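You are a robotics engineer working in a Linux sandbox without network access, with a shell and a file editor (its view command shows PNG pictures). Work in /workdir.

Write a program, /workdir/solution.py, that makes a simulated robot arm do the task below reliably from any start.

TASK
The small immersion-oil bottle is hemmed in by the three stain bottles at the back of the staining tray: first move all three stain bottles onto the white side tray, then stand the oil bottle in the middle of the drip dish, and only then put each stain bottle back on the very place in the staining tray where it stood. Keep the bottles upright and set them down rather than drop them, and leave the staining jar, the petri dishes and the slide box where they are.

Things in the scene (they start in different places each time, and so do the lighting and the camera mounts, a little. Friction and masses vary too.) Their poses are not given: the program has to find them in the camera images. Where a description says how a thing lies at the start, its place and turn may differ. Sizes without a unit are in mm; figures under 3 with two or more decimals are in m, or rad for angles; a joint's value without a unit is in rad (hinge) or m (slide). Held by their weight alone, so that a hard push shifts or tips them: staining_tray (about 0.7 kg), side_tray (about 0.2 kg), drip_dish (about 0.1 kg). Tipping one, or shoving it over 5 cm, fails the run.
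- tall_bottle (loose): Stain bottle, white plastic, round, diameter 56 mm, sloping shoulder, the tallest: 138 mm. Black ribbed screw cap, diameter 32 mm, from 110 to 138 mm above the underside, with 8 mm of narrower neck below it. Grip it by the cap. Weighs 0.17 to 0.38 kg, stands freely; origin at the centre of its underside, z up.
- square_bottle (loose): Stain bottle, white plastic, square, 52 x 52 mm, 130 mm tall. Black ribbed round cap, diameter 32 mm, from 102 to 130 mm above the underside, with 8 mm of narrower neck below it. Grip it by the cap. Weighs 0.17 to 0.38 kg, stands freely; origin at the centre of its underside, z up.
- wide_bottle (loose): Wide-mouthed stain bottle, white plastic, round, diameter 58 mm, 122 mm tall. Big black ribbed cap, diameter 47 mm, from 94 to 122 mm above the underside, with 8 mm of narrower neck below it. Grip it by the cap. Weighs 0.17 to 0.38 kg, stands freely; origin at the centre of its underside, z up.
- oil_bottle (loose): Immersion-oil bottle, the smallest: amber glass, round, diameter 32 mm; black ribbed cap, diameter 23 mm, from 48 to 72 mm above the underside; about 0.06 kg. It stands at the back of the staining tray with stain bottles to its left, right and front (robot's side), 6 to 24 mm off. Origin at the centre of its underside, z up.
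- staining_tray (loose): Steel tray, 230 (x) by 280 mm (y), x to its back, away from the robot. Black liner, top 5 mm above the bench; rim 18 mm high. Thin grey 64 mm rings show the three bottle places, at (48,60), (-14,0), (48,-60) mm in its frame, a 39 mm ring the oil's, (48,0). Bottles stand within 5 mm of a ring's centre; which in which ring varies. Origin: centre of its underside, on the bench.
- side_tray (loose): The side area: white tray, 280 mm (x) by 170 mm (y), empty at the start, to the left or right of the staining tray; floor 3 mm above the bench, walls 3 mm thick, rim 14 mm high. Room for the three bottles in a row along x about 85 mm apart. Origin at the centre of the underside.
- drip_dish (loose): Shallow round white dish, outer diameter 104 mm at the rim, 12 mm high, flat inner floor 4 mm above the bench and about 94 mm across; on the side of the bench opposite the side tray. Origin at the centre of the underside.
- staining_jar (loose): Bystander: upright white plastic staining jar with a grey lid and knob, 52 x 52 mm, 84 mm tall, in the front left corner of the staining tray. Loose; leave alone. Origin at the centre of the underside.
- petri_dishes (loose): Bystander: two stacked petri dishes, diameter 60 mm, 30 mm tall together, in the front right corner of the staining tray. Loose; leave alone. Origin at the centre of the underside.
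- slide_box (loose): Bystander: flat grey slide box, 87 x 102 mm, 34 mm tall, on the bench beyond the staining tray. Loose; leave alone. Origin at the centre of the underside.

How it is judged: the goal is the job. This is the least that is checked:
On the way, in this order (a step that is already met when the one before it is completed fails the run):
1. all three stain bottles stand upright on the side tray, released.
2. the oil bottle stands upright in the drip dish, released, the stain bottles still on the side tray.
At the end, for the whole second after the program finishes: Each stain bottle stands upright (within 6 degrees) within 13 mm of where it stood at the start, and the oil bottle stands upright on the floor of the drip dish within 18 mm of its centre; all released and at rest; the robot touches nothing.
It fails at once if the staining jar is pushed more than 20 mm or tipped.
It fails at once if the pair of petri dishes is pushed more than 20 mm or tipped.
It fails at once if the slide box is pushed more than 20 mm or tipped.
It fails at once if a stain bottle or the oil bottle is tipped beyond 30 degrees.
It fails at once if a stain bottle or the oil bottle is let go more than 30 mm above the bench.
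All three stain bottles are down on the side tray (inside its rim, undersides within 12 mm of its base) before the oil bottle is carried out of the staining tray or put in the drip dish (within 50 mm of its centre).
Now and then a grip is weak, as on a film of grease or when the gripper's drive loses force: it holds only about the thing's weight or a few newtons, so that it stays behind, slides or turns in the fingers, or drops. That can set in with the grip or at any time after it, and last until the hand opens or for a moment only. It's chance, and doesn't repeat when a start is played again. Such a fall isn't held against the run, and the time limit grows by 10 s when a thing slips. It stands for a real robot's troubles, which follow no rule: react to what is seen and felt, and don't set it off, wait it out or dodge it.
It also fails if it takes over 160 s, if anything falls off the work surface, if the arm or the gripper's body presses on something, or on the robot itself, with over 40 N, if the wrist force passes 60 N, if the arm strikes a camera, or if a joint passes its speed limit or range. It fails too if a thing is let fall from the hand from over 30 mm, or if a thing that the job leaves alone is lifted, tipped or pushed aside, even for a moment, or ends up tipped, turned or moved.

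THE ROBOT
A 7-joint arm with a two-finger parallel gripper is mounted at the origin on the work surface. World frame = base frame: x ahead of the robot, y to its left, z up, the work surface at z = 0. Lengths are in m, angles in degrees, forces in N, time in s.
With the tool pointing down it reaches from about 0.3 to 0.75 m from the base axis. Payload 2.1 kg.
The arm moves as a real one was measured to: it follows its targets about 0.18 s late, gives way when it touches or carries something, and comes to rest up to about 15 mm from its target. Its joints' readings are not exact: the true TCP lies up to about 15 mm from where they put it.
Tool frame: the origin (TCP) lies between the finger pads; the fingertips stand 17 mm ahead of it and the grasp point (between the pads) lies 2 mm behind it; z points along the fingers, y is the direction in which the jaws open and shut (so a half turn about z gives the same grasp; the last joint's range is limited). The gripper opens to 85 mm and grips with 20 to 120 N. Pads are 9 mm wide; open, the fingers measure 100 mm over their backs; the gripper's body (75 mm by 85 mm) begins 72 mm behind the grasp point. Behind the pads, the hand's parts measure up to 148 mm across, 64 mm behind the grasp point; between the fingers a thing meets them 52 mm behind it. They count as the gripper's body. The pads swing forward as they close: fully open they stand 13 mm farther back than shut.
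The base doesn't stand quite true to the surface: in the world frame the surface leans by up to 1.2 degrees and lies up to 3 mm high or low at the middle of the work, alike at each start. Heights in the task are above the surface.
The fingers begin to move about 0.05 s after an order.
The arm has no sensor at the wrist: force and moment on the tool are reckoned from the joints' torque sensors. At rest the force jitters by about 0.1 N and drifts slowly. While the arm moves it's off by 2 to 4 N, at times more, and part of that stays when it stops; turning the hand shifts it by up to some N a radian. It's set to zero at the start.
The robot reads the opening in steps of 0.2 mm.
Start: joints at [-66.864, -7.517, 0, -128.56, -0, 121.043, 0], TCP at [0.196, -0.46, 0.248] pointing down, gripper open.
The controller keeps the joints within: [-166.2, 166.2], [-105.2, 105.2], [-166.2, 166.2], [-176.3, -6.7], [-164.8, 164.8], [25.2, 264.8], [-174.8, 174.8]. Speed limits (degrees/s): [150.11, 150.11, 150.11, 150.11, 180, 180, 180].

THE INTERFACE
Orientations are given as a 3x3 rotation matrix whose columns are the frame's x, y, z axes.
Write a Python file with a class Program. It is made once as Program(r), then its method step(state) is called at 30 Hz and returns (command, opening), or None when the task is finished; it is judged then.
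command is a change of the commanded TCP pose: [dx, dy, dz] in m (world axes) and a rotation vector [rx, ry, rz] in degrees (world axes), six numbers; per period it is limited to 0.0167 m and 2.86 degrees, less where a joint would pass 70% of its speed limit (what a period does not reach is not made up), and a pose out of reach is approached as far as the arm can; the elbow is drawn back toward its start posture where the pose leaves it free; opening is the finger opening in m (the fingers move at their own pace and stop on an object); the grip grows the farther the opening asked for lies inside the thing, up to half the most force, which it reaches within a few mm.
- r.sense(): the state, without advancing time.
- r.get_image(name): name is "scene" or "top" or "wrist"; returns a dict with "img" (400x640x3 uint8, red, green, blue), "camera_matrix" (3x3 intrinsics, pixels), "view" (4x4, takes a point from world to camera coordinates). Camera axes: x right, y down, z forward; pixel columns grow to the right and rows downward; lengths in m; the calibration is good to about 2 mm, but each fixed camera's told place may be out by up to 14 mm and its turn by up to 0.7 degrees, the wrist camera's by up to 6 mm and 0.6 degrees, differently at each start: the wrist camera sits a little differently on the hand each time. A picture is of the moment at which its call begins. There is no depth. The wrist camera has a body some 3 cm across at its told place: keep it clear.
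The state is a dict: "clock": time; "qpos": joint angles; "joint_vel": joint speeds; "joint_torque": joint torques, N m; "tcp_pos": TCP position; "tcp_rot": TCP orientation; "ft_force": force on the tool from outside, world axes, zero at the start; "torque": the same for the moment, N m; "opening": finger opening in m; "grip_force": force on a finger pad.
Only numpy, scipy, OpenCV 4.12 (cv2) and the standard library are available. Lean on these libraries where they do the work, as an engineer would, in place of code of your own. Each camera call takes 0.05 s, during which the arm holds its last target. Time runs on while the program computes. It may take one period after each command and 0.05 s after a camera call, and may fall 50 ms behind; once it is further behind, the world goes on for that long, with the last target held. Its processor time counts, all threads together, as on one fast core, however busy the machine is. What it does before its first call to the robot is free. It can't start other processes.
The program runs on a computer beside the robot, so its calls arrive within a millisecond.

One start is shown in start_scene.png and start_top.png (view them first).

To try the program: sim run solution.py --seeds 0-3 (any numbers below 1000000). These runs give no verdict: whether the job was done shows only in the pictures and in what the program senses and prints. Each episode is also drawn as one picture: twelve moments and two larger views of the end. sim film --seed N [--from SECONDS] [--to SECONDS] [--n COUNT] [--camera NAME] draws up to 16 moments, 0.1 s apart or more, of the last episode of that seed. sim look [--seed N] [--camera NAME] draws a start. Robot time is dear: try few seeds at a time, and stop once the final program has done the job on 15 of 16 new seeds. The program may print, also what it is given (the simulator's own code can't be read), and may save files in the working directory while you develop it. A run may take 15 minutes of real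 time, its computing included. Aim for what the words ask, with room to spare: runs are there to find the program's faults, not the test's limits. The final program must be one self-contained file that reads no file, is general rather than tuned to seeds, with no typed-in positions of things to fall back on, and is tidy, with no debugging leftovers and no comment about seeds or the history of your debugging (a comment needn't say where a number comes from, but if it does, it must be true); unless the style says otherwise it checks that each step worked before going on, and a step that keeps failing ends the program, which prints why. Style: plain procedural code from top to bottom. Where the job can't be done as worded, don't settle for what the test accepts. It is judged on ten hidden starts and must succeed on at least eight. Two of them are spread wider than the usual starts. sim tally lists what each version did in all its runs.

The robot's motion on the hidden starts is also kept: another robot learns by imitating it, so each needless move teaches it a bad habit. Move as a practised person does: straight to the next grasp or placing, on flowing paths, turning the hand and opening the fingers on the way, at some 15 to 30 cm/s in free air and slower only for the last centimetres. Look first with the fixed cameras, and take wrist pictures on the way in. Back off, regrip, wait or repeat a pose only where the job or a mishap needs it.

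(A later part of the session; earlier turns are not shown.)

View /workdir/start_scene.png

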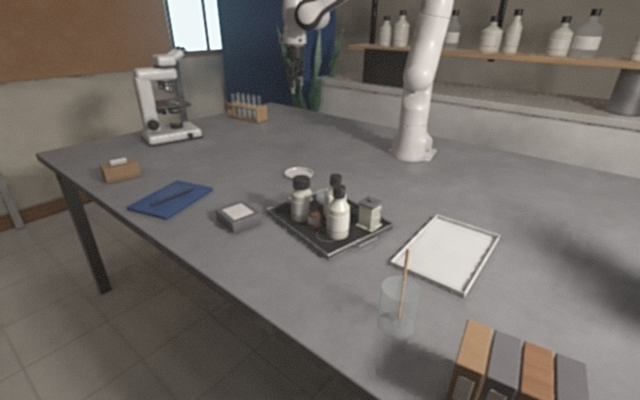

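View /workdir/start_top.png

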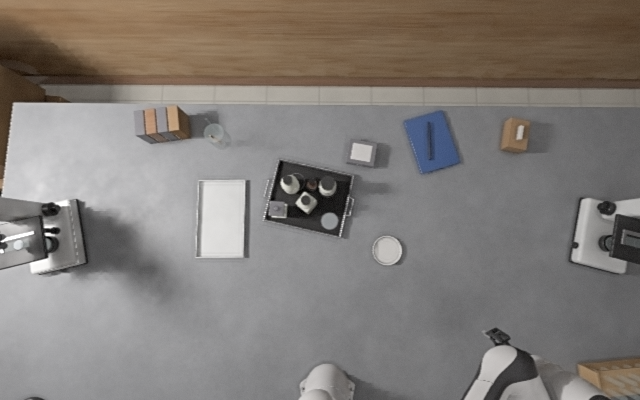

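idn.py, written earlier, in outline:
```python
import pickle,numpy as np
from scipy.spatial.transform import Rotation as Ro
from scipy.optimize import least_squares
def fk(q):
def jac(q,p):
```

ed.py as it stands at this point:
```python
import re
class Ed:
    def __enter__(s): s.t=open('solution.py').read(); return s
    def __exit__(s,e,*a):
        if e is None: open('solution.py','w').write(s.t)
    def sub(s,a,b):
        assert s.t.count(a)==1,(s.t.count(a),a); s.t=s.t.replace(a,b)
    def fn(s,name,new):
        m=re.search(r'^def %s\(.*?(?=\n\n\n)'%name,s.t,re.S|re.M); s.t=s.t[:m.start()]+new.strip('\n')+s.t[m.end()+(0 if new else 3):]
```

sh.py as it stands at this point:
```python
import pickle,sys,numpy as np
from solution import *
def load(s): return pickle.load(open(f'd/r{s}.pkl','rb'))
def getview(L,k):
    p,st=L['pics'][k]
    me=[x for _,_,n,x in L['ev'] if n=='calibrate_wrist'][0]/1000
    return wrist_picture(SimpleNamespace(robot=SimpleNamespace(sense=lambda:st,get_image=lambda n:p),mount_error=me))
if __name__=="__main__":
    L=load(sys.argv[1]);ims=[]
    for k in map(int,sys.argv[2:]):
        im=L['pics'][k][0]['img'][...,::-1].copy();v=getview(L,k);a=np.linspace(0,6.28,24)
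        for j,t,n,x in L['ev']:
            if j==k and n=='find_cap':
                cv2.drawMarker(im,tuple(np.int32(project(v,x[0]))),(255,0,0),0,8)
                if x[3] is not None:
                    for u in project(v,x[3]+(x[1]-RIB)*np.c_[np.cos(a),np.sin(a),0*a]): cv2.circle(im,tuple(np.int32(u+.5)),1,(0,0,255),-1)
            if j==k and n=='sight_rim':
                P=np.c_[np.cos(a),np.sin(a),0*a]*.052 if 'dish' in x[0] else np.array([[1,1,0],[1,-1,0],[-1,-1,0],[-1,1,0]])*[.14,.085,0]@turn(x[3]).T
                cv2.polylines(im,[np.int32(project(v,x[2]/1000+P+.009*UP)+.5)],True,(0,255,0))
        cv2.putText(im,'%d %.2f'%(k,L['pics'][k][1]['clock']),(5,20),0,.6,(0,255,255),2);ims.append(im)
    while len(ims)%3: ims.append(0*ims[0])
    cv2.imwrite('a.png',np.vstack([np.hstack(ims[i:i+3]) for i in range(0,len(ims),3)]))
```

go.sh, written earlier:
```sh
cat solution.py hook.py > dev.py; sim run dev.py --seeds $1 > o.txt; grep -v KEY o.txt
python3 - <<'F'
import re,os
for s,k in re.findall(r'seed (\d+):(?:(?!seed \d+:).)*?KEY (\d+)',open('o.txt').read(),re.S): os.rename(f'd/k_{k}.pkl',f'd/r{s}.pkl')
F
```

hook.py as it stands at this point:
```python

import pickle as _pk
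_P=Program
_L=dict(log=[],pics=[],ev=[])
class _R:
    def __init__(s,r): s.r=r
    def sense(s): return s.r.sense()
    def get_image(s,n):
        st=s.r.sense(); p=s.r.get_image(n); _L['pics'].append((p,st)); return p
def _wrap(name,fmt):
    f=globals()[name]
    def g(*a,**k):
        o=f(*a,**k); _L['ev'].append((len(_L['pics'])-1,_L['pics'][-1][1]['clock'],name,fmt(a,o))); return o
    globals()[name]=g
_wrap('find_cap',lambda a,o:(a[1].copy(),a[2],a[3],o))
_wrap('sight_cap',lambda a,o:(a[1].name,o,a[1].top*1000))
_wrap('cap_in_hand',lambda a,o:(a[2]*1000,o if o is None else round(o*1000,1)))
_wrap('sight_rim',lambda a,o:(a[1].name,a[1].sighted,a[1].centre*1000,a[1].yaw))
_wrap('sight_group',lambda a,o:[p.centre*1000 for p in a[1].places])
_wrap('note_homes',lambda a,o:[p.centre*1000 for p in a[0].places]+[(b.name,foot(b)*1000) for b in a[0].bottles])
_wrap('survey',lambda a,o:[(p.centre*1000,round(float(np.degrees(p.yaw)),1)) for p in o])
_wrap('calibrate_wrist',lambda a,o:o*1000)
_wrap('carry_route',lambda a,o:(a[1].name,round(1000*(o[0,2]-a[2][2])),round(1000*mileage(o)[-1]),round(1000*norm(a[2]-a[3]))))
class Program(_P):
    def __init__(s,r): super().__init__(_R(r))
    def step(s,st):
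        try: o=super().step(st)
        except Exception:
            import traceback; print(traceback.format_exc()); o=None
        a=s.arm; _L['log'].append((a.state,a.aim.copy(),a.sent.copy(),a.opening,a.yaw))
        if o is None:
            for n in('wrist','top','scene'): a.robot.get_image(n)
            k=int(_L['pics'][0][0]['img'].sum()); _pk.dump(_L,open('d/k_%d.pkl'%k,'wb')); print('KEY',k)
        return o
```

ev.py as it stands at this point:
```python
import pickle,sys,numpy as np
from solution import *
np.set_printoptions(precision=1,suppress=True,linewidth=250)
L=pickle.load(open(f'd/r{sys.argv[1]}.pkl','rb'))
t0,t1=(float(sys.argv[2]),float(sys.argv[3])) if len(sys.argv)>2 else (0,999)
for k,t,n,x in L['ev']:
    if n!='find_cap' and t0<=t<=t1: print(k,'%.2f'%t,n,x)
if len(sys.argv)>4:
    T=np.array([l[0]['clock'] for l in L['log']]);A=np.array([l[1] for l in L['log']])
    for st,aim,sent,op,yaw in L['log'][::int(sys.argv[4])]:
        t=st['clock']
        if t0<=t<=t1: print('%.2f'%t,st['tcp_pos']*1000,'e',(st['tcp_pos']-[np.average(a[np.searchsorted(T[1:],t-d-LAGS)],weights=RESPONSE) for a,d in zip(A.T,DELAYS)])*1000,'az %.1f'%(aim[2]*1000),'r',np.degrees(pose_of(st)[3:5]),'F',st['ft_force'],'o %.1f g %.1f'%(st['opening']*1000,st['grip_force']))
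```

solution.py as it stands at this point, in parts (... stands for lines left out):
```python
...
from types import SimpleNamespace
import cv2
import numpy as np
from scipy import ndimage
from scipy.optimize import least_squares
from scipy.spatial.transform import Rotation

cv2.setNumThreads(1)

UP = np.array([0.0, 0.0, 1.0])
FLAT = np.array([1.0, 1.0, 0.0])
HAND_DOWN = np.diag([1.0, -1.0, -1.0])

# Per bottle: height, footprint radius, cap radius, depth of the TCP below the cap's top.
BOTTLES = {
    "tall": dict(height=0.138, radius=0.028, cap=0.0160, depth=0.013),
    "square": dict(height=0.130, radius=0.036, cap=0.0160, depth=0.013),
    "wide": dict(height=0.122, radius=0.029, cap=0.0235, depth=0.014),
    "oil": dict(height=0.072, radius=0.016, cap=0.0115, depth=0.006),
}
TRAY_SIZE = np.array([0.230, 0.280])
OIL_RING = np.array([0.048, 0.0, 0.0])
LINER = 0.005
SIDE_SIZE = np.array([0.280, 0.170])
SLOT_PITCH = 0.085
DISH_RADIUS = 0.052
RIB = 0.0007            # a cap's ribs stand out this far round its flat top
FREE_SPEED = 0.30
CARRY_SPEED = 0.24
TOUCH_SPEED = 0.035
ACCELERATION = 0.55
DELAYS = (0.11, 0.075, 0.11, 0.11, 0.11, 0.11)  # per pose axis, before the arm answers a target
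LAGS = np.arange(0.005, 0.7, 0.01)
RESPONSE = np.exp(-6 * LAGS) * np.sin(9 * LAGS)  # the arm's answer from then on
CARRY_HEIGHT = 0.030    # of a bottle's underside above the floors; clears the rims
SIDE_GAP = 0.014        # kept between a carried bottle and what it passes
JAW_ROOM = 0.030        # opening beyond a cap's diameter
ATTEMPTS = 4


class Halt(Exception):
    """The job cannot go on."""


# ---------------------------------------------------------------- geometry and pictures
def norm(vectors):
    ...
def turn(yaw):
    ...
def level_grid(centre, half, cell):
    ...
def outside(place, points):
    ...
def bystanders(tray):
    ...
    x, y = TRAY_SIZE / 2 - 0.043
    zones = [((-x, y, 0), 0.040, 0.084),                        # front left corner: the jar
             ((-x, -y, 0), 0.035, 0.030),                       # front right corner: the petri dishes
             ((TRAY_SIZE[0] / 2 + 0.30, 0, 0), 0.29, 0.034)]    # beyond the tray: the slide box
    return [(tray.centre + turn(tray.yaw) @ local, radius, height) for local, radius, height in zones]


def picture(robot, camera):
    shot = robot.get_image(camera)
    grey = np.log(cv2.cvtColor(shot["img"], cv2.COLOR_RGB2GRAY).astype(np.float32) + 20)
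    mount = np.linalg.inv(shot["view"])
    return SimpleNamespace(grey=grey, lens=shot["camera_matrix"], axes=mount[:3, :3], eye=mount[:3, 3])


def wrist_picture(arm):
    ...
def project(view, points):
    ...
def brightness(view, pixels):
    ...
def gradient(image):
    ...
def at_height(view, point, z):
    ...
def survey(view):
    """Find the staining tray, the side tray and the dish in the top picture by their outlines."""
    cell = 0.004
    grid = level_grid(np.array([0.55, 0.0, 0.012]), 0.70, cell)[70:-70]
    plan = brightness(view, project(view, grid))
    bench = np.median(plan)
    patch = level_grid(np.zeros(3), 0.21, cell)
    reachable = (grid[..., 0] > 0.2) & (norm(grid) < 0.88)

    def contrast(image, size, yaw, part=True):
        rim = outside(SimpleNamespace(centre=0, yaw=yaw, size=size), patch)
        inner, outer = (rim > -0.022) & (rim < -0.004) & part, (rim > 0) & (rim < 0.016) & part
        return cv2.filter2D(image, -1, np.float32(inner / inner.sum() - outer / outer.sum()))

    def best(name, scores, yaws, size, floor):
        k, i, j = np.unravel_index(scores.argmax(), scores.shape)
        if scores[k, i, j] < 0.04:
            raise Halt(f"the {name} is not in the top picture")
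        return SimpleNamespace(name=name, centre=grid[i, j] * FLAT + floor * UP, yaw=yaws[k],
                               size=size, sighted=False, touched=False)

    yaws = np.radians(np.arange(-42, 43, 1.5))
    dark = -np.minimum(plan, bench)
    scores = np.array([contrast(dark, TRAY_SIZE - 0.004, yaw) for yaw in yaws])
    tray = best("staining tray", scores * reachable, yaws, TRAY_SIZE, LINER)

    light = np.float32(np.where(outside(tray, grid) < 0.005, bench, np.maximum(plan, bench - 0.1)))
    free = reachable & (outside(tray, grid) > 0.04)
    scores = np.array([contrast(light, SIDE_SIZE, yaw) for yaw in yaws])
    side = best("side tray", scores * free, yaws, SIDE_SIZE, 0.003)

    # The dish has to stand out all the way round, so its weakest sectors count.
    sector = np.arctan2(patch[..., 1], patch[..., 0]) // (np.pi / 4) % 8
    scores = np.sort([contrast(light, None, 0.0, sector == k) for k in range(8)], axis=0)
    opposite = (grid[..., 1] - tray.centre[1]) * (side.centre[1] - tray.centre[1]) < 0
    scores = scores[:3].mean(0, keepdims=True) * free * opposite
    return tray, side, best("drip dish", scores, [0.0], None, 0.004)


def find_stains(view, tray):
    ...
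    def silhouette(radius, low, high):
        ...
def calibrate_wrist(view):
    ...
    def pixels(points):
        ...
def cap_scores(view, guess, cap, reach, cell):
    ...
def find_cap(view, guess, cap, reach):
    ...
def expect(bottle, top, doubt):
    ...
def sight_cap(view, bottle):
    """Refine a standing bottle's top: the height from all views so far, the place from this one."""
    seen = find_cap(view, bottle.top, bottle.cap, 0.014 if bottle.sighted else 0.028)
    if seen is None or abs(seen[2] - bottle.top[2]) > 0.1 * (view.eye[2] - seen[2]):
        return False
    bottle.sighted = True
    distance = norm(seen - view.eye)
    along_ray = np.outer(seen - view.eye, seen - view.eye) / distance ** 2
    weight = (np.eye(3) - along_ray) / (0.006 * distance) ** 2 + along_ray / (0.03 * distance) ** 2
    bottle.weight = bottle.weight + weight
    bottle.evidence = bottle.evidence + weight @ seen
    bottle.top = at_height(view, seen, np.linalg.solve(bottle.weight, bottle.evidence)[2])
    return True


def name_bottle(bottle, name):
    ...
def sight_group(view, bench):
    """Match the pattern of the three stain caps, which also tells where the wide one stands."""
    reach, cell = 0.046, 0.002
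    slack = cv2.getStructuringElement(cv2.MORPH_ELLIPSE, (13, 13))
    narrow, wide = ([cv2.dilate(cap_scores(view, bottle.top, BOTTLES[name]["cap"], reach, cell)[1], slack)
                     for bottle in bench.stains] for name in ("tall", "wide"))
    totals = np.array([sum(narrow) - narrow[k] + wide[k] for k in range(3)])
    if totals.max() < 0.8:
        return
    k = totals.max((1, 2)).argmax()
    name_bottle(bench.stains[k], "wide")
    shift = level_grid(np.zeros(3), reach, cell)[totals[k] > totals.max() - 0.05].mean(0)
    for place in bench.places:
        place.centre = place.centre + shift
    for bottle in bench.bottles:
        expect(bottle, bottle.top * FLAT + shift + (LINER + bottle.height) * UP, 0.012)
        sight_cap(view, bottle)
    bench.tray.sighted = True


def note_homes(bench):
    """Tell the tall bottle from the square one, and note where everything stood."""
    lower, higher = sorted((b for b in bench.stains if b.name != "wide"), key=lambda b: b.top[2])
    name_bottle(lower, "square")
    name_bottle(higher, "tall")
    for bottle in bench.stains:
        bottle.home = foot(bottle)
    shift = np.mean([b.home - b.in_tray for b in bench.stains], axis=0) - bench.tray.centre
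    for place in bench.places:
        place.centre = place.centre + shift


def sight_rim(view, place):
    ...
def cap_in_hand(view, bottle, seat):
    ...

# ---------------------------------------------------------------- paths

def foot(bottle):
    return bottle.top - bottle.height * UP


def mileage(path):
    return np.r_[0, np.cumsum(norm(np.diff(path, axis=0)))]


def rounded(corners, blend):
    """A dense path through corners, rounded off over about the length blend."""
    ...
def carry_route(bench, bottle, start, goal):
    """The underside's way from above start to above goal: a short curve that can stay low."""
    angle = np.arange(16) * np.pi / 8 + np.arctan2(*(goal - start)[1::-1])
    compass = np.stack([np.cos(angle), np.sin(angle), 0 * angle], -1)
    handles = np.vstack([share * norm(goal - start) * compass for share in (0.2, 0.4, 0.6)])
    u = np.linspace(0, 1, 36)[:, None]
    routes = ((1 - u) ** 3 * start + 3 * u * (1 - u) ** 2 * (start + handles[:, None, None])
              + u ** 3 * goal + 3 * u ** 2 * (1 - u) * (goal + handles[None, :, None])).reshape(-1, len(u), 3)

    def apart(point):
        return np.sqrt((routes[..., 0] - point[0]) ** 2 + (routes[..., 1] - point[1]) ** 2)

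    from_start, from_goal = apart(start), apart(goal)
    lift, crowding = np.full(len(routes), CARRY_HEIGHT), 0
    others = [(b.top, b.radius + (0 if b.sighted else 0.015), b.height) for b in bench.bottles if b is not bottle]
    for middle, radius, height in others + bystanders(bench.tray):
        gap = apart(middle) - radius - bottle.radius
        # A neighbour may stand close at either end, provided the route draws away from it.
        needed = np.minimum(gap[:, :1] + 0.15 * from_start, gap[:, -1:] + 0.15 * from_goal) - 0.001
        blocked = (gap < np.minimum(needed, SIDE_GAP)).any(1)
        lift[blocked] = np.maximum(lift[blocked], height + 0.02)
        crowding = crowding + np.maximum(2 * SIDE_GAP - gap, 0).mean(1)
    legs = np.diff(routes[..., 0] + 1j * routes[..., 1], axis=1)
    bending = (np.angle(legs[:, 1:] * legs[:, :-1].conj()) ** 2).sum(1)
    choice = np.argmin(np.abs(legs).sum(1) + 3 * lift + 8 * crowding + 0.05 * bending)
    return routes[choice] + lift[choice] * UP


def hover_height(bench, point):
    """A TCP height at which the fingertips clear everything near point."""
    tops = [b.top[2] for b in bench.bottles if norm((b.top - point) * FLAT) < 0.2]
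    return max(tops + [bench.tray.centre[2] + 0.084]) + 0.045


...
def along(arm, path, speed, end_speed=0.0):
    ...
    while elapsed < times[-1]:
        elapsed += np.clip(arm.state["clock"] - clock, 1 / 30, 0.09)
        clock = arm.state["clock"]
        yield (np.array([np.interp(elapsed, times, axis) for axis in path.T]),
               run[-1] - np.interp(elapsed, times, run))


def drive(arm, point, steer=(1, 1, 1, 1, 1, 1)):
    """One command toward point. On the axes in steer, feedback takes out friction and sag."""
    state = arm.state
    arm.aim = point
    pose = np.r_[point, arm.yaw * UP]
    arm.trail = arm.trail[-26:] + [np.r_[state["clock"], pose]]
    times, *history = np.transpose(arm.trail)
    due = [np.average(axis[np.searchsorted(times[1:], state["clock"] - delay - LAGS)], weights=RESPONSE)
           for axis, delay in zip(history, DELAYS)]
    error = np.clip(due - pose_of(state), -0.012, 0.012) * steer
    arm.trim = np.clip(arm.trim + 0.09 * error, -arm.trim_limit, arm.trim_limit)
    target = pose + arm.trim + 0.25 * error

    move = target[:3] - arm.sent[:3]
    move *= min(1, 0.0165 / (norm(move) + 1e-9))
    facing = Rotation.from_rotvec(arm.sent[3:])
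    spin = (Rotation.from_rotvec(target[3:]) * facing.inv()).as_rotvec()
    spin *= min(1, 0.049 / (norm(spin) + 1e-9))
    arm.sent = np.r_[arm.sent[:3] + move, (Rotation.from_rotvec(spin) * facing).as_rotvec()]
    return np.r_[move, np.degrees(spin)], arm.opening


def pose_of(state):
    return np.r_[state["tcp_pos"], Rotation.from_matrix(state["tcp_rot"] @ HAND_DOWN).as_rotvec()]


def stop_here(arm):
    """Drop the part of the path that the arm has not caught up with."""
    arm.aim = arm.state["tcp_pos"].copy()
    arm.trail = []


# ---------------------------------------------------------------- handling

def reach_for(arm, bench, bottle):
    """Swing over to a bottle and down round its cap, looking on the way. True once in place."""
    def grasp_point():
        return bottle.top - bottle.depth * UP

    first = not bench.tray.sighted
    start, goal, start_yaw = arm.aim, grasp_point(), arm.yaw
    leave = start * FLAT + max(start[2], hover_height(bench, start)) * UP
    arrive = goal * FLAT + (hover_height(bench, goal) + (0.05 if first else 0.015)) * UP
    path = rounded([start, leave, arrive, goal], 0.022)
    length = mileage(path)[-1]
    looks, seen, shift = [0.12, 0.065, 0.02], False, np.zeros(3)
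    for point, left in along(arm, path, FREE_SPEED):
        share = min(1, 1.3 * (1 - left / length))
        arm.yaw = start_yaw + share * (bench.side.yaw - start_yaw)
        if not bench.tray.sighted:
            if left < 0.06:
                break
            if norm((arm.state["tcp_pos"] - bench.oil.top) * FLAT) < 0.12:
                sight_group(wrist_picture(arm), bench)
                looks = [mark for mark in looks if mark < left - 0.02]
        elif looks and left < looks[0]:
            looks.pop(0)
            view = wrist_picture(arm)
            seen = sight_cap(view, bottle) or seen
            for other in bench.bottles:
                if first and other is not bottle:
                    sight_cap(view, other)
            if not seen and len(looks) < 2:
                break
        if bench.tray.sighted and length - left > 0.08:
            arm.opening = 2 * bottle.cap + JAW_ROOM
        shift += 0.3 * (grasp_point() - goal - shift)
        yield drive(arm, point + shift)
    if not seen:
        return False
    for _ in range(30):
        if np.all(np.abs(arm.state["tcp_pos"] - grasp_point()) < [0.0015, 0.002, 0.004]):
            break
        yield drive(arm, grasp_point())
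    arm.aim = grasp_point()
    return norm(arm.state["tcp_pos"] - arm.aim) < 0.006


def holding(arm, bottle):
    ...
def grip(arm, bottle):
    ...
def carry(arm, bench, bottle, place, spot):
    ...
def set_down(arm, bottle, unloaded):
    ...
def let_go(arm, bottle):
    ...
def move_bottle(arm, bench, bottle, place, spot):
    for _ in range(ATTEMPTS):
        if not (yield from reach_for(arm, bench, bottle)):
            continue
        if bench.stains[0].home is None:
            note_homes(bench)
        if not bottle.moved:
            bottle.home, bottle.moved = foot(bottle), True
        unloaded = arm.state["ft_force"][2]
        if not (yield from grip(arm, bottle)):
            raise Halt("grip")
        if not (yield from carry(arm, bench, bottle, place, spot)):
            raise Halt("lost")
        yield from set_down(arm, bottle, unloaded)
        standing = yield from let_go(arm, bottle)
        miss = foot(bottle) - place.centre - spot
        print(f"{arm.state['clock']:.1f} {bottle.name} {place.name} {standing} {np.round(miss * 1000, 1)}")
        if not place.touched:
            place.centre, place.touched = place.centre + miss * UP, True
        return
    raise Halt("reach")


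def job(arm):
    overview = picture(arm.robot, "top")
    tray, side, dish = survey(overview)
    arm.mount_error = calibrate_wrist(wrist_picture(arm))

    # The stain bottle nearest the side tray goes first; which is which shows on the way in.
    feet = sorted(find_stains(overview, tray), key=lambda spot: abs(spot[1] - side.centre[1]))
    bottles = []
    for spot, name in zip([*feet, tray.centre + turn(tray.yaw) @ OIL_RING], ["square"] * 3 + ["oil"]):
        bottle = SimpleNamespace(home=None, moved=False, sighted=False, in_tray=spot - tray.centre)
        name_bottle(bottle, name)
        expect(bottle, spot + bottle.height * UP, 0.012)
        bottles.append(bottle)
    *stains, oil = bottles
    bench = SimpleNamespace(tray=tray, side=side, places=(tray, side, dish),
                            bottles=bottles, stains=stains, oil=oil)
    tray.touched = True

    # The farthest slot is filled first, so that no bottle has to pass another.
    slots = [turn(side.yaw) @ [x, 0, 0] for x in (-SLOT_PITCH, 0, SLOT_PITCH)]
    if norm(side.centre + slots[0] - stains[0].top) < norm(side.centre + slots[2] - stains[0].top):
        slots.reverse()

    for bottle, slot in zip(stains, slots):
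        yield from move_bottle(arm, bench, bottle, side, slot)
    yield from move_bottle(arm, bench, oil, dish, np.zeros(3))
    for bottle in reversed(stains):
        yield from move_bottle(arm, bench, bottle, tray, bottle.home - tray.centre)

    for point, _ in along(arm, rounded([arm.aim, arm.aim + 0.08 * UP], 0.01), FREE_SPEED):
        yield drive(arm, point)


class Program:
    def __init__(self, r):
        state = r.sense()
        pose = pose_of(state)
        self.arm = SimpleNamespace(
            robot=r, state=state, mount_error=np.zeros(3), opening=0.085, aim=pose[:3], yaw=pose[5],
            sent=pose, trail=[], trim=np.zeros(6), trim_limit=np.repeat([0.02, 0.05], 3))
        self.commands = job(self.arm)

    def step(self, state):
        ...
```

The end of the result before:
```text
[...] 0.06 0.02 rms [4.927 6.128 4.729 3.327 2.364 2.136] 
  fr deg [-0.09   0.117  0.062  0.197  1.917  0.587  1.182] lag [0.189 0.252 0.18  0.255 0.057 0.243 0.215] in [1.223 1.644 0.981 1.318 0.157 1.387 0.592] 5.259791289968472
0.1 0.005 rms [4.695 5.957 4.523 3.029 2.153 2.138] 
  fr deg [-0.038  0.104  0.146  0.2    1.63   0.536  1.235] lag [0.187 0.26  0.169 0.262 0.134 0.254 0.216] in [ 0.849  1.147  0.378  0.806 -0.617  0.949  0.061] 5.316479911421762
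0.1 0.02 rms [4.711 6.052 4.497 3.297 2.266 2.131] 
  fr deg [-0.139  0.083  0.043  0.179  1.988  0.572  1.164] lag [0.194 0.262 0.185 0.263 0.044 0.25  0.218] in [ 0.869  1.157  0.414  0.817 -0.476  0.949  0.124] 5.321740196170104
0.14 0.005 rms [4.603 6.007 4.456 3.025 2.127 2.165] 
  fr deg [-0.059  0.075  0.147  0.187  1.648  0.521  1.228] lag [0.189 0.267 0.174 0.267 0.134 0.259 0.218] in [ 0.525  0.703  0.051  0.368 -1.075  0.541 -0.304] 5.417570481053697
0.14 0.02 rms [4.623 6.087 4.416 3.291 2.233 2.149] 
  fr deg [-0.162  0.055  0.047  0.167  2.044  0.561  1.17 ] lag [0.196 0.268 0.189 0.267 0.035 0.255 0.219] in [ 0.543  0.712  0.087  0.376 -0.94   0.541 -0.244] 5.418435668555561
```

```bash
cd /workdir; cat > idn5.py <<'E'
from idn import *
import sys
from solution import pose_of
from scipy.ndimage import gaussian_filter1d as gf
h=1/30
L=pickle.load(open(f'd/r0.pkl','rb'))['log'];t=np.array([l[0]['clock'] for l in L]);tt=np.arange(4,t[-1],h)
I=lambda A,d=0:np.array([np.interp(tt-d,t,a) for a in np.array(A).T]).T
cyl=lambda P:np.c_[np.hypot(P[:,0],P[:,1]),.6*np.arctan2(P[:,1],P[:,0]),P[:,2]]*1000
P=I(cyl(np.array([pose_of(l[0]) for l in L])));S=cyl(np.array([l[2] for l in L]))
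lags=np.r_[np.arange(0,.6,.05),.7,.85,1,1.3,1.6,2,3]
for j in range(3):
    X=np.array([I(S,d)[:,j]-I(S)[:,j] for d in lags[1:]]).T;X=np.c_[X,np.tanh(gf(P[:,j],1,order=1)/h/5),np.ones(len(X))]
    y=P[:,j]-I(S)[:,j];x=np.linalg.lstsq(X,y,rcond=None)[0];w=np.r_[1-x[:-2].sum(),x[:-2]]
    print(j,'rms',(X@x-y).std(),'step',np.cumsum(w).round(2),'lag',w@lags,x[-2:])
Q=I([l[0]['qpos'] for l in L]);m=(tt>17)&(tt<20.1)
np.set_printoptions(precision=1);print(np.c_[tt,I(S,.2),P-I(S,.2),Q][m][::3])
E
python3 idn5.py
```

```text
0 rms 4.892831748439738 step [0.2  0.03 0.06 0.15 0.35 0.49 0.65 0.74 0.82 0.83 0.88 0.96 0.97 0.96 0.97 0.99 1.01 1.02 1.  ] lag 0.2910402466169394 [-0.951 -5.365]
1 rms 4.0093937400548585 step [-0.02 -0.03  0.04  0.21  0.5   0.77  0.98  1.1   1.19  1.19  1.18  1.08  0.99  0.98  1.    1.    1.04  0.99  1.  ] lag 0.17854354278114432 [-0.157  5.352]
2 rms 3.640969978816108 step [-0.02 -0.04  0.02  0.17  0.38  0.59  0.78  0.92  1.03  1.1   1.11  1.07  0.98  0.99  1.01  0.98  1.02  1.02  1.  ] lag 0.214871957751093 [ 0.24  -3.903]
[[  17.   649.2  -70.3  114.5   -5.3    2.7   -2.5  -10.6   25.6    4.7 -105.5   -3.4  131.2   -3.7]
 [  17.1  649.1  -70.3  123.9   -3.8    2.    -8.6  -10.6   25.5    4.7 -105.1   -3.4  130.8   -3.7]
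 [  17.2  647.1  -71.   135.8   -1.8    1.2  -13.4  -10.6   24.9    4.6 -104.8   -3.4  129.9   -3.8]
 [  17.3  640.   -73.7  142.8    4.1    1.5  -11.7  -10.6   24.     4.4 -104.8   -3.4  129.    -4.1]
 [  17.4  634.   -76.1  145.4    5.3   -1.1   -7.5  -10.6   22.7    3.9 -105.8   -3.3  128.7   -4.7]
 [  17.5  609.5  -89.6  148.2   15.9    2.9   -6.9  -11.    20.5    3.4 -108.5   -2.9  128.7   -6. ]
 [  17.6  589.5 -105.2  149.4   17.5    2.9   -6.4  -11.9   17.9    2.7 -112.    -2.4  129.    -7.8]
 [  17.7  575.5 -125.6  149.6   16.1    2.3   -5.4  -13.2   15.5    1.9 -115.3   -1.9  129.8  -10.1]
 [  17.8  571.  -146.6  149.1   11.     2.4   -4.   -14.6   13.9    1.1 -117.6   -1.4  130.5  -12.2]
 [  17.9  574.6 -161.7  148.3    5.7   -3.5   -2.7  -15.9   13.4    0.3 -118.1   -1.   130.9  -14.7]
 [  18.   589.9 -188.2  147.    -6.1    1.    -1.1  -17.3   13.7   -0.4 -117.8   -0.5  131.2  -17.2]
 [  18.1  607.  -204.9  145.8  -12.    -1.4    1.2  -18.7   15.    -1.  -115.9   -0.1  131.1  -19.3]
 [  18.2  628.9 -220.4  144.4  -16.8   -1.5    3.2  -19.9   17.2   -1.3 -112.7    0.3  130.8  -21.1]
 [  18.3  645.7 -230.9  143.1  -16.1   -2.7    3.3  -20.8   20.    -1.6 -108.7    0.5  129.6  -22.5]
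 [  18.4  672.5 -249.7  141.4  -21.4    2.8    3.9  -22.    23.7   -1.8 -103.     0.8  127.4  -24. ]
 [  18.5  693.9 -264.4  140.2  -20.1    1.9    3.7  -23.3   27.8   -2.   -96.7    1.   124.9  -25.6]
 [  18.6  714.2 -279.5  139.1  -19.4    0.9    2.6  -24.8   32.    -2.2  -90.2    1.2  122.3  -27.1]
 [  18.7  732.8 -295.2  138.5  -20.7    1.8    0.4  -26.2   35.6   -2.3  -84.5    1.3  120.   -28.5]
 [  18.8  742.4 -306.   138.9  -15.3   -2.4   -1.3  -27.6   39.    -2.4  -78.9    1.5  117.6  -30.1]
 [  18.9  759.2 -327.7  139.8  -17.9    1.8   -1.7  -29.3   42.3   -2.5  -73.2    1.6  115.   -31.8]
 [  19.   769.  -344.8  140.9  -16.2    0.8   -2.1  -31.1   45.1   -2.6  -68.3    1.8  112.9  -33.5]
 [  19.1  775.4 -359.6  141.6  -13.9   -1.1   -2.6  -32.8   47.4   -2.6  -64.3    1.9  111.2  -35. ]
 [  19.2  778.9 -369.5  141.4  -12.    -2.8   -3.2  -34.    49.    -2.6  -61.7    2.   110.2  -36.2]
 [  19.3  780.4 -375.9  136.8  -10.4   -2.9   -2.5  -34.6   50.    -2.6  -60.4    2.1  110.   -36.9]
 [  19.4  779.5 -377.   127.2  -10.4   -3.7   -0.3  -34.8   50.7   -2.6  -60.3    2.1  110.2  -37.2]
 [  19.5  777.6 -376.6  121.    -8.    -2.7   -1.1  -34.8   51.3   -2.4  -60.3    2.1  110.7  -37.3]
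 [  19.6  776.1 -376.3  117.2   -4.7   -1.1   -2.1  -34.8   51.6   -2.2  -60.4    2.1  111.5  -37.3]
 [  19.7  774.2 -376.7  113.7   -1.8   -0.2   -2.5  -34.8   51.6   -2.1  -61.1    2.1  112.5  -37.3]
 [  19.8  771.4 -377.1  110.2    1.9    0.6   -0.8  -34.8   51.5   -2.1  -61.7    2.1  113.3  -37.3]
 [  19.9  768.4 -377.3  106.7    4.3    0.8    2.6  -34.8   51.    -2.   -62.5    2.1  113.9  -37.3]
 [  20.   765.3 -377.5  103.2    6.5    1.     5.4  -34.8   50.8   -2.   -63.     2.1  114.2  -37.3]]
```

```bash
cd /workdir; python3 - <<'E'
from ed import Ed
import re
with Ed() as e:
    e.t=re.sub(r"DELAYS = .*\nLAGS = .*\nRESPONSE = .*\n","",e.t)
    e.sub("ATTEMPTS = 4\n","""SLIDE_LIMIT = 0.005     # a cap that has moved farther in the fingers is gripped anew
FIRM_GRIP = 25.0        # N
ATTEMPTS = 5

# Per joint: link offset, link length and link twist (modified Denavit-Hartenberg).
LINKS = [(0, 0.333, 0), (0, 0, -np.pi / 2), (0, 0.316, np.pi / 2), (0.0825, 0, np.pi / 2),
         (-0.0825, 0.384, -np.pi / 2), (0, 0, np.pi / 2), (0.088, 0, np.pi / 2)]
# How the joints trail their targets: a delay (s), then terms in direction, speed and acceleration.
DELAY = 0.12
JOINT_FRICTION = np.radians([0.0, 0.1, 0.1, 0.2, 1.0, 0.5, 1.0])
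JOINT_LAG = np.array([0.085, 0.16, 0.07, 0.16, 0.05, 0.155, 0.115])
JOINT_INERTIA = np.array([0.0085, 0.011, 0.005, 0.008, 0.0, 0.009, 0.0])
""")
    e.sub("# Per bottle: height, footprint radius, cap radius, depth of the TCP below the cap's top.","# Per bottle: height, footprint radius, cap radius and length, depth of the TCP below the\n# cap's top, and how far the arm gives way under its weight.")
    e.t=e.t.replace("depth=0.013)","cap_length=0.028, depth=0.013, sag=0.005)").replace("depth=0.014)","cap_length=0.028, depth=0.014, sag=0.005)").replace("depth=0.006)","cap_length=0.024, depth=0.006, sag=0.001)")
    e.fn('drive','''
def drive(arm, point, steer=(1, 1, 1, 1, 1, 1)):
    """One command toward point. On the axes in steer, feedback takes out what error is left."""
    now = arm.state["clock"]
    periods = round(np.clip(now - arm.trail[-1][0], 1 / 30, 0.09) * 240)
    for aim in np.linspace(arm.aim, point, periods + 1)[1:]:
        push = 20 ** 2 * (np.r_[aim, arm.yaw * UP] - arm.smooth) - 2 * 20 * arm.rate
        arm.rate = arm.rate + push / 240
        arm.smooth = arm.smooth + arm.rate / 240
    arm.aim = point
    arm.trail = arm.trail[-8:] + [np.r_[now, arm.smooth]]
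    times, *history = np.transpose(arm.trail)
    due = [np.interp(now - DELAY, times, axis) for axis in history]
    error = np.clip(due - pose_of(arm.state), -0.012, 0.012) * steer
    arm.trim = np.clip(arm.trim + 0.09 * error, -arm.trim_limit, arm.trim_limit)
    target = arm.smooth + lead(arm.state, arm.rate, push) + arm.trim + 0.3 * error

    move = target[:3] - arm.sent[:3]
    move *= min(1, 0.0165 / (norm(move) + 1e-9))
    facing = Rotation.from_rotvec(arm.sent[3:])
    spin = (Rotation.from_rotvec(target[3:]) * facing.inv()).as_rotvec()
    spin *= min(1, 0.049 / (norm(spin) + 1e-9))
    arm.sent = np.r_[arm.sent[:3] + move, (Rotation.from_rotvec(spin) * facing).as_rotvec()]
    return np.r_[move, np.degrees(spin)], arm.opening
''')
    e.fn('pose_of','')
    e.sub('def drive(','''def pose_of(state):
    return np.r_[state["tcp_pos"], Rotation.from_matrix(state["tcp_rot"] @ HAND_DOWN).as_rotvec()]


def lead(state, rate, push):
    """How far the target has to run ahead for the pose to change at rate and accelerate by push."""
    joints = np.radians(state["qpos"])
    origin, frame, columns = np.zeros(3), np.eye(3), []
    for (offset, length, twist), angle in zip(LINKS, joints):
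        origin = origin + offset * frame[:, 0]
        frame = frame @ Rotation.from_euler("XZ", [twist, angle]).as_matrix()
        origin = origin + length * frame[:, 2]
        columns.append(np.r_[np.cross(frame[:, 2], state["tcp_pos"] - origin), frame[:, 2]])
    jacobian = np.transpose(columns)
    inverse = np.linalg.pinv(jacobian)
    speeds = inverse @ rate
    elbow_return = -0.8 * joints[2] * (np.eye(7) - inverse @ jacobian)[:, 2]
    return jacobian @ (JOINT_FRICTION * np.tanh((speeds + elbow_return) / 0.025)
                       + JOINT_LAG * speeds + JOINT_INERTIA * (inverse @ push))


def drive(''')
    e.fn('stop_here','''
def glide(arm, corners, speed, end_speed=0.0):
    for point, _ in along(arm, rounded([arm.aim, *corners], 0.008), speed, end_speed):
        yield drive(arm, point)


def brake(arm):
    """Come to rest as soon as the arm can."""
    arm.aim = arm.smooth[:3] + 0.07 * arm.rate[:3]
    while norm(arm.rate[:3]) > 0.05:
        yield drive(arm, arm.aim)
''')
    e.sub("np.cumsum(norm(np.diff(path, axis=0)))]","np.cumsum(norm(np.diff(path, axis=0)) + 1e-7)]")
    e.fn('sight_rim','''
def sight_rim(view, place, tray):
    """Correct the place of the side tray or the dish by its white outline against the bench."""
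    cell, reach = 0.002, 0.030
    half = (DISH_RADIUS if place.size is None else norm(place.size) / 2) + 0.014
    grid = level_grid(place.centre + 0.009 * UP, half + reach, cell)
    pixels = project(view, grid)
    across, down = pixels[..., 0] - project(view, view.tcp)[0], pixels[..., 1]
    hidden = (np.abs(across) < 95) & (down > 150) | (down > 310)      # by the hand and its load
    clear = np.all((pixels > 2) & (pixels < [637, 397]), axis=-1) & ~hidden & (outside(tray, grid) > 0.01)
    n = round(reach / cell)
    rim = outside(place, grid)
    if not (clear & (rim < 0)).any() or not (clear & (rim > 0)).any():
        return
    plan = brightness(view, pixels)
    white = np.float32(np.clip(plan - np.median(plan[clear & (rim > 0)]), 0, 0.2) - 0.1) * clear
    outline = np.float32(-np.sign(rim) * np.maximum(1 - np.abs(rim) / 0.016, 0))[n:-n, n:-n]
    scores = cv2.matchTemplate(white, outline, cv2.TM_CCORR) / (0.1 * np.abs(outline).sum())
    shifts = level_grid(np.zeros(3), reach, cell)
    at = np.unravel_index((scores - 0.5 * norm(shifts)).argmax(), scores.shape)
    if scores[at] > 0.15:
        place.centre, place.sighted = place.centre + shifts[at], True
''')
    e.fn('cap_in_hand','''
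def slide(view, bottle, hold):
    """How far a cap's lower edge has moved along the fingers since the grip; inf if it is gone."""
    edge = hold.seat + [-bottle.cap, 0, bottle.cap_length]
    slides = np.arange(-0.012, 0.030, 0.0005)
    track = project(hold.view, hold.view.tcp + (edge + slides[:, None] * UP) @ hold.view.hand.T)
    middle = track[np.abs(slides).argmin()]
    width = round(3000 * bottle.cap)
    before = cv2.getRectSubPix(hold.view.grey, (width, 36), tuple(middle))
    after = cv2.getRectSubPix(view.grey, (width + 32, 36 + 56), tuple(middle))
    _, score, _, (_, row) = cv2.minMaxLoc(cv2.matchTemplate(after, before, cv2.TM_CCOEFF_NORMED))
    return slides[np.abs(track[:, 1] - middle[1] - (row - 28)).argmin()] if score > 0.6 else np.inf


def search_bottle(view, bench, bottle):
    """Look widely for a bottle that is not where it was thought to be: a cap over a lighter body."""
    grid, score, _ = cap_scores(view, bottle.top, bottle.cap, 0.09, bottle.cap / 11)
    toward = (view.eye - grid) * FLAT
    body = grid - 0.5 * bottle.height * UP + 0.7 * bottle.radius * toward / norm(toward)[..., None]
    score = score * (brightness(view, project(view, body)) > brightness(view, project(view, grid)) + 0.1)
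    for middle, radius, height in obstacles(bench, bottle):
        score[norm((at_height(view, grid, height) - middle) * FLAT) < radius] = 0
    expect(bottle, grid[np.unravel_index(score.argmax(), score.shape)], 0.006)
    return sight_cap(view, bottle)
''')
    e.sub("""    others = [(b.top, b.radius + (0 if b.sighted else 0.015), b.height) for b in bench.bottles if b is not bottle]
    for middle, radius, height in others + bystanders(bench.tray):""","    for middle, radius, height in obstacles(bench, bottle):")
    e.sub("def picture(",'''def obstacles(bench, carried):
    """Middle, radius and height of all that a carried bottle has to miss."""
    return bystanders(bench.tray) + [(b.top, b.radius + (0 if b.sighted else 0.015), b.height)
                                     for b in bench.bottles if b is not carried]


def picture(''')
    e.sub("def hover_height(",'''def refuge(bench, bottle, route, here):
    """The stretch of route from here to the nearest point where the bottle can stand flat and free."""
    free = np.ones(len(route), bool)
    for middle, radius, _ in obstacles(bench, bottle):
        free &= norm((route - middle) * FLAT) > radius + bottle.radius + 0.01
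    for place in bench.places:
        rim, handles = outside(place, route), 0.025 * (place is bench.tray)
        free &= (rim < -bottle.radius - 0.012) | (rim > bottle.radius + 0.012 + handles)
    free[[0, -1]] = True
    now = norm((route - here) * FLAT).argmin()
    best = np.where(free, norm(route - route[now]), np.inf).argmin()
    return route[now:best + 1] if best >= now else route[best:now + 1][::-1]


def hover_height(''')
    a=e.t.index("    if not seen:\n        return False\n    for _ in range(30):");b=e.t.index("def job(")
    e.t=e.t[:a]+'''    if first and seen:
        note_homes(bench)
    return seen


def look_again(arm, bench, bottle):
    """Rise over the place where a bottle should be and find it anew."""
    arm.opening = 0.085
    above = (hover_height(bench, bottle.top) + 0.04) * UP
    for aside in ([0, 0, 0], [0.03, 0.02, 0.02]):
        yield from glide(arm, [arm.aim * FLAT + above, bottle.top * FLAT + above + aside], FREE_SPEED)
        view = wrist_picture(arm)
        if search_bottle(view, bench, bottle) if bench.tray.sighted else sight_group(view, bench):
            return
    raise Halt(f"the {bottle.name} bottle is not to be seen standing; it may have fallen over")


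def holding(arm, bottle):
    return abs(arm.state["opening"] - 2 * (bottle.cap - RIB)) < 0.005


def grip(arm, bottle):
    """Centre the hand on the cap and close it. True if the fingers stop firmly at the cap's width."""
    goal = grasp_point(bottle)
    if norm(goal - arm.aim) > 0.005:
        yield from glide(arm, [goal], CARRY_SPEED)
    for _ in range(40):
        if np.all(np.abs(arm.state["tcp_pos"] - goal) < [0.002, 0.003, 0.005]):
            break
        yield drive(arm, goal)
    arm.opening = 2 * bottle.cap - 0.014
    for period in range(30):
        before = arm.state["opening"]
        yield drive(arm, goal, steer=not holding(arm, bottle))
        if period > 4 and before - arm.state["opening"] < 0.0003:
            break
    return holding(arm, bottle) and arm.state["grip_force"] > FIRM_GRIP


def carry(arm, bench, bottle, hold, place, spot):
    """Carry the bottle to just above spot, an offset from the middle of place. If the grip gives
    way, make for the nearest place to stand it instead and return False."""
    start, goal = foot(bottle), place.centre + spot
    hang = hold.view.tcp - start
    route = carry_route(bench, bottle, start, goal)
    above = goal + (0.006 if place.touched else 0.012) * UP
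    path = rounded([arm.aim, *(route + hang), above + hang], 0.009)
    looks = [] if place.sighted else [0.13, 0.06]
    shift, checked = np.zeros(3), -np.inf
    for point, left in along(arm, path, CARRY_SPEED, TOUCH_SPEED):
        if not holding(arm, bottle) or arm.state["grip_force"] < FIRM_GRIP:
            break
        look = looks and left < looks[0]
        lifted = norm(arm.state["tcp_pos"] - hold.view.tcp) > 0.007
        if look or (lifted and arm.state["clock"] > checked + 0.4):
            view, checked = wrist_picture(arm), arm.state["clock"]
            if abs(slide(view, bottle, hold)) > SLIDE_LIMIT:
                break
            if look:
                looks.pop(0)
                sight_rim(view, place, bench.tray)
        shift += 0.25 * (place.centre + spot - goal - shift)
        yield drive(arm, point + shift)
    else:
        return True
    yield from brake(arm)
    if holding(arm, bottle):
        way = refuge(bench, bottle, route, arm.aim) * FLAT + arm.aim * UP
        if len(way) > 1:
            yield from glide(arm, way[1:], CARRY_SPEED)
    return False


def set_down(arm, bottle, hold):
    """Lower until the floor stops the hand and pushes back. True if it does."""
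    lowest = hold.view.tcp[2] - 0.045
    while arm.aim[2] > lowest and holding(arm, bottle):
        before = arm.state["tcp_pos"][2]
        speed = TOUCH_SPEED + max(0, 1.5 * (arm.aim[2] - hold.view.tcp[2] - 0.02))
        yield drive(arm, arm.aim - speed / 30 * UP, steer=(1, 1, 0, 1, 1, 1))
        support = arm.state["ft_force"][2] - hold.unloaded
        if support > 8 or (support > 2.5 and before - arm.state["tcp_pos"][2] < 0.0004):
            return True
    return False


def let_go(arm, bottle, hold):
    """Open the fingers. True if the bottle is then seen standing between them."""
    rest = arm.aim * FLAT + arm.state["tcp_pos"] * UP
    arm.opening = 2 * bottle.cap + JAW_ROOM
    for _ in range(30):
        if arm.state["opening"] > 2 * bottle.cap + 0.008:
            break
        yield drive(arm, rest, steer=False)
    view = wrist_picture(arm)
    slid = slide(view, bottle, hold)
    if np.isfinite(slid):
        expect(bottle, view.tcp + view.hand @ (hold.seat + slid * UP), 0.003)
    return np.isfinite(slid)


def move_bottle(arm, bench, bottle, place, spot):
    """Stand a bottle at spot, an offset from the middle of place, gripping anew after a mishap."""
    at_hand = False
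    for _ in range(ATTEMPTS):
        at_hand = at_hand or (yield from reach_for(arm, bench, bottle))
        if not at_hand:
            yield from look_again(arm, bench, bottle)
            continue
        if bottle.home is None:
            bottle.home = foot(bottle)

        unloaded = arm.state["ft_force"][2]
        firm = yield from grip(arm, bottle)
        view = wrist_picture(arm)
        hold = SimpleNamespace(view=view, unloaded=unloaded, seat=(bottle.top - view.tcp) @ view.hand * [1, 0, 1])
        delivered, standing = False, holding(arm, bottle)
        if firm:
            bottle.top = view.tcp + view.hand @ hold.seat
            arm.trim[2] += bottle.sag
            delivered = yield from carry(arm, bench, bottle, hold, place, spot)
            standing = yield from set_down(arm, bottle, hold)
            arm.trim[2] -= bottle.sag
            if not standing and holding(arm, bottle):
                raise Halt(f"no floor was felt under the {bottle.name} bottle")

        at_hand = (yield from let_go(arm, bottle, hold)) and standing
        miss = foot(bottle) - place.centre - spot
        if not at_hand:
            print(f"The {bottle.name} bottle left the fingers; looking for it.")
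            expect(bottle, arm.state["tcp_pos"] * FLAT + bottle.top * UP, 0.006)
            yield from look_again(arm, bench, bottle)
        elif norm(miss * FLAT) > place.tolerance:
            print(f"The {bottle.name} bottle {'is off its place' if delivered else 'slipped'}; gripping it anew.")
        else:
            print(f"The {bottle.name} bottle stands on the {place.name}, {1000 * norm(miss * FLAT):.0f} mm off.")
            if delivered and not place.touched:
                place.centre, place.touched = place.centre + miss * UP, True
            return
    raise Halt(f"the {bottle.name} bottle did not get to the {place.name} in {ATTEMPTS} attempts")


def strays(arm, bench):
    """Withdraw, and list the stain bottles that are seen to stand off their places."""
    yield from glide(arm, [arm.aim * FLAT + (hover_height(bench, arm.aim) + 0.04) * UP], FREE_SPEED)
    view = wrist_picture(arm)
    return [b for b in bench.stains if sight_cap(view, b) and norm((b.top - b.home) * FLAT) > 0.011]


'''+e.t[b:]
    e.sub('''    def grasp_point():
        return bottle.top - bottle.depth * UP

    first = not bench.tray.sighted''','''    first = not bench.identified''')
    e.t=e.t.replace("grasp_point()","grasp_point(bottle)").replace("note_homes","identify")
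    e.sub("True once in place.","True if it was seen.")
    e.sub("def mileage(","def grasp_point(bottle):\n    return bottle.top - bottle.depth * UP\n\n\ndef mileage(")
    e.sub("and note where everything stood.","and line the layout up with the bottles.")
    e.sub("    for bottle in bench.stains:\n        bottle.home = foot(bottle)\n","    bench.identified = True\n")
    e.sub("b.home - b.in_tray","foot(b) - b.in_tray");e.sub("moved=False, ","");e.sub("oil=oil)","oil=oil, identified=False)")
    e.sub("< 0.8:\n        return\n","< 0.8:\n        return False\n");e.sub("    bench.tray.sighted = True\n","    bench.tray.sighted = True\n    return True\n")
    e.sub("size, floor):","size, floor, tolerance):");e.sub("size=size, sighted","size=size, tolerance=tolerance, sighted")
    e.sub("TRAY_SIZE, LINER)","TRAY_SIZE, LINER, 0.008)");e.sub("SIDE_SIZE, 0.003)","SIDE_SIZE, 0.003, 0.020)");e.sub("None, 0.004)","None, 0.004, 0.010)")
    e.sub('''
    for point, _ in along(arm, rounded([arm.aim, arm.aim + 0.08 * UP], 0.01), FREE_SPEED):
        yield drive(arm, point)
''','''
    for _ in range(ATTEMPTS):
        astray = yield from strays(arm, bench)
        if not astray:
            return
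        yield from move_bottle(arm, bench, astray[0], tray, astray[0].home - tray.centre)
    raise Halt("a stain bottle keeps ending up off its place")
''')
    e.sub("sent=pose, trail=[], trim","sent=pose, smooth=pose, rate=np.zeros(6), trail=[np.r_[state[\"clock\"], pose]],\n            trim")
s=open('hook.py').read().replace("'note_homes'","'identify'").replace("_wrap('cap_in_hand',lambda a,o:(a[2]*1000,o if o is None else round(o*1000,1)))","_wrap('slide',lambda a,o:(a[2].seat*1000,round(float(o)*1000,1)))").replace("a.opening,a.yaw)","a.opening,a.smooth.copy())");open('hook.py','w').write(s)
s=open('ev.py').read().replace("[np.average(a[np.searchsorted(T[1:],t-d-LAGS)],weights=RESPONSE) for a,d in zip(A.T,DELAYS)]","[np.interp(t-DELAY,T,a) for a in A.T]").replace("[l[1] for","[l[4][:3] for");open('ev.py','w').write(s)
E
cat > sm.py <<'E'
from sh import *
np.set_printoptions(precision=1,suppress=True,linewidth=250)
for s in sys.argv[1:]:
    L=load(s);T=np.array([l[0]['clock'] for l in L['log']]);A=np.array([l[4][:3] for l in L['log']]);P=np.array([l[0]['tcp_pos'] for l in L['log']]);g=np.array([l[0]['grip_force'] for l in L['log']])>5
    e=(P-np.array([np.interp(T-DELAY,T,a) for a in A.T]).T)*1000
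    ev=lambda n:[x for _,_,m,x in L['ev'] if m==n]
    print(s,'rms',e.std(0),'max carry',np.abs(e[g]).max(0),'cal',ev('calibrate_wrist')[0],'unseen',[(k,x[0]) for k,_,m,x in L['ev'] if m=='sight_cap' and not x[1]])
    print('  routes',ev('carry_route'));print('  slides',[(k,round(t,1),x[1]) for k,t,m,x in L['ev'] if m=='slide' and abs(x[1])>2],'rim',[x[2][:2] for x in ev('sight_rim')])
    print('  seats',np.unique([x[0] for x in ev('slide')],axis=0)[:,0])
E
bash go.sh 1-3; python3 sm.py 1 2 3
```

```text
seed 1: ran (53.18 s, 0.58 s of it while the program computed)
  peaks (forces smoothed over 0.04 s; joint_speed as a share of its limit): {'wrist_N': 10.2, 'joint_speed': 0.28}
  printed:
    The wide bottle stands on the side tray, 1 mm off.
    The tall bottle stands on the side tray, 6 mm off.
    The square bottle stands on the side tray, 3 mm off.
    The oil bottle stands on the drip dish, 2 mm off.
    The square bottle stands on the staining tray, 3 mm off.
    The tall bottle stands on the staining tray, 3 mm off.
    The wide bottle stands on the staining tray, 1 mm off.
seed 2: ran (48.6 s, 0.53 s of it while the program computed)
  peaks (forces smoothed over 0.04 s; joint_speed as a share of its limit): {'wrist_N': 8.26, 'joint_speed': 0.34}
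  printed:
    The tall bottle stands on the side tray, 4 mm off.
    The wide bottle stands on the side tray, 2 mm off.
    The square bottle stands on the side tray, 3 mm off.
    The oil bottle stands on the drip dish, 2 mm off.
    The square bottle stands on the staining tray, 2 mm off.
    The wide bottle stands on the staining tray, 0 mm off.
    The tall bottle stands on the staining tray, 1 mm off.
seed 3: ran (49.14 s, 0.71 s of it while the program computed)
  peaks (forces smoothed over 0.04 s; joint_speed as a share of its limit): {'wrist_N': 9.2, 'joint_speed': 0.22}
  printed:
    The wide bottle stands on the side tray, 1 mm off.
    The square bottle stands on the side tray, 0 mm off.
    The tall bottle stands on the side tray, 4 mm off.
    The oil bottle stands on the drip dish, 2 mm off.
    The tall bottle stands on the staining tray, 1 mm off.
    The square bottle stands on the staining tray, 0 mm off.
    The wide bottle stands on the staining tray, 2 mm off.
seed 1 drawn, picture: /workdir/pics/film_23_1.png
seed 2 drawn, picture: /workdir/pics/film_23_2.png
seed 3 drawn, picture: /workdir/pics/film_23_3.png
3 run
1 rms [2.9 2.1 3.4] max carry [8.3 5.9 7.4] cal [-2.9 -3.6  2.7] unseen [(14, 'tall')]
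  routes [('wide', 30, 416, 414), ('tall', 30, 462, 437), ('square', 92, 517, 514), ('oil', 30, 294, 294), ('square', 30, 519, 513), ('tall', 30, 464, 438), ('wide', 30, 427, 425)]
  slides [(10, 7.1, 3.0), (12, 8.4, -4.0), (34, 22.9, -2.5), (55, 37.2, 6.5), (65, 44.4, 5.0), (74, 49.9, -3.0)] rim [array([ 562.5, -319. ]), array([ 552.5, -323. ]), array([594.5, 419. ]), array([596.5, 421. ])]
  seats [-4.6 -3.9 -3.  -2.9 -1.4 -1.1 -0.5]
2 rms [2.1 2.4 3.3] max carry [ 7.  13.3  8.5] cal [-5.5  1.8  0.7] unseen []
  routes [('tall', 30, 262, 261), ('wide', 30, 337, 328), ('square', 92, 411, 401), ('oil', 30, 465, 465), ('square', 30, 403, 403), ('wide', 30, 334, 329), ('tall', 30, 271, 270)]
  slides [(11, 6.5, -3.5), (42, 24.8, -12.0), (43, 25.6, -12.0), (53, 33.7, 3.5), (62, 40.2, 3.0)] rim [array([ 414.7, -455.5]), array([ 412.7, -451.5]), array([572.7, 336.5]), array([574.7, 340.5])]
  seats [-1.9 -1.6 -1.3 -1.2 -0.7 -0.5  1.1]
3 rms [2.7 2.1 3.3] max carry [ 8.2  5.3 10.5] cal [-0.3  0.8  3.7] unseen [(2, 'wide'), (2, 'oil'), (3, 'wide'), (3, 'square'), (4, 'oil'), (16, 'square'), (47, 'tall')]
  routes [('wide', 30, 341, 339), ('square', 30, 402, 364), ('tall', 30, 465, 424), ('oil', 30, 293, 293), ('tall', 30, 425, 425), ('square', 30, 391, 364), ('wide', 30, 331, 331)]
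  slides [(34, 21.4, 4.0), (43, 26.2, 29.5), (44, 27.1, 29.5), (54, 34.3, -2.5), (72, 45.3, -4.0), (73, 46.5, -8.5)] rim [array([501.3, 225.3]), array([491.3, 229.3]), array([ 537.3, -408.7]), array([ 537.3, -408.7])]
  seats [-4.  -3.2 -2.3 -2.2 -0.9 -0.9 -0.8]
```

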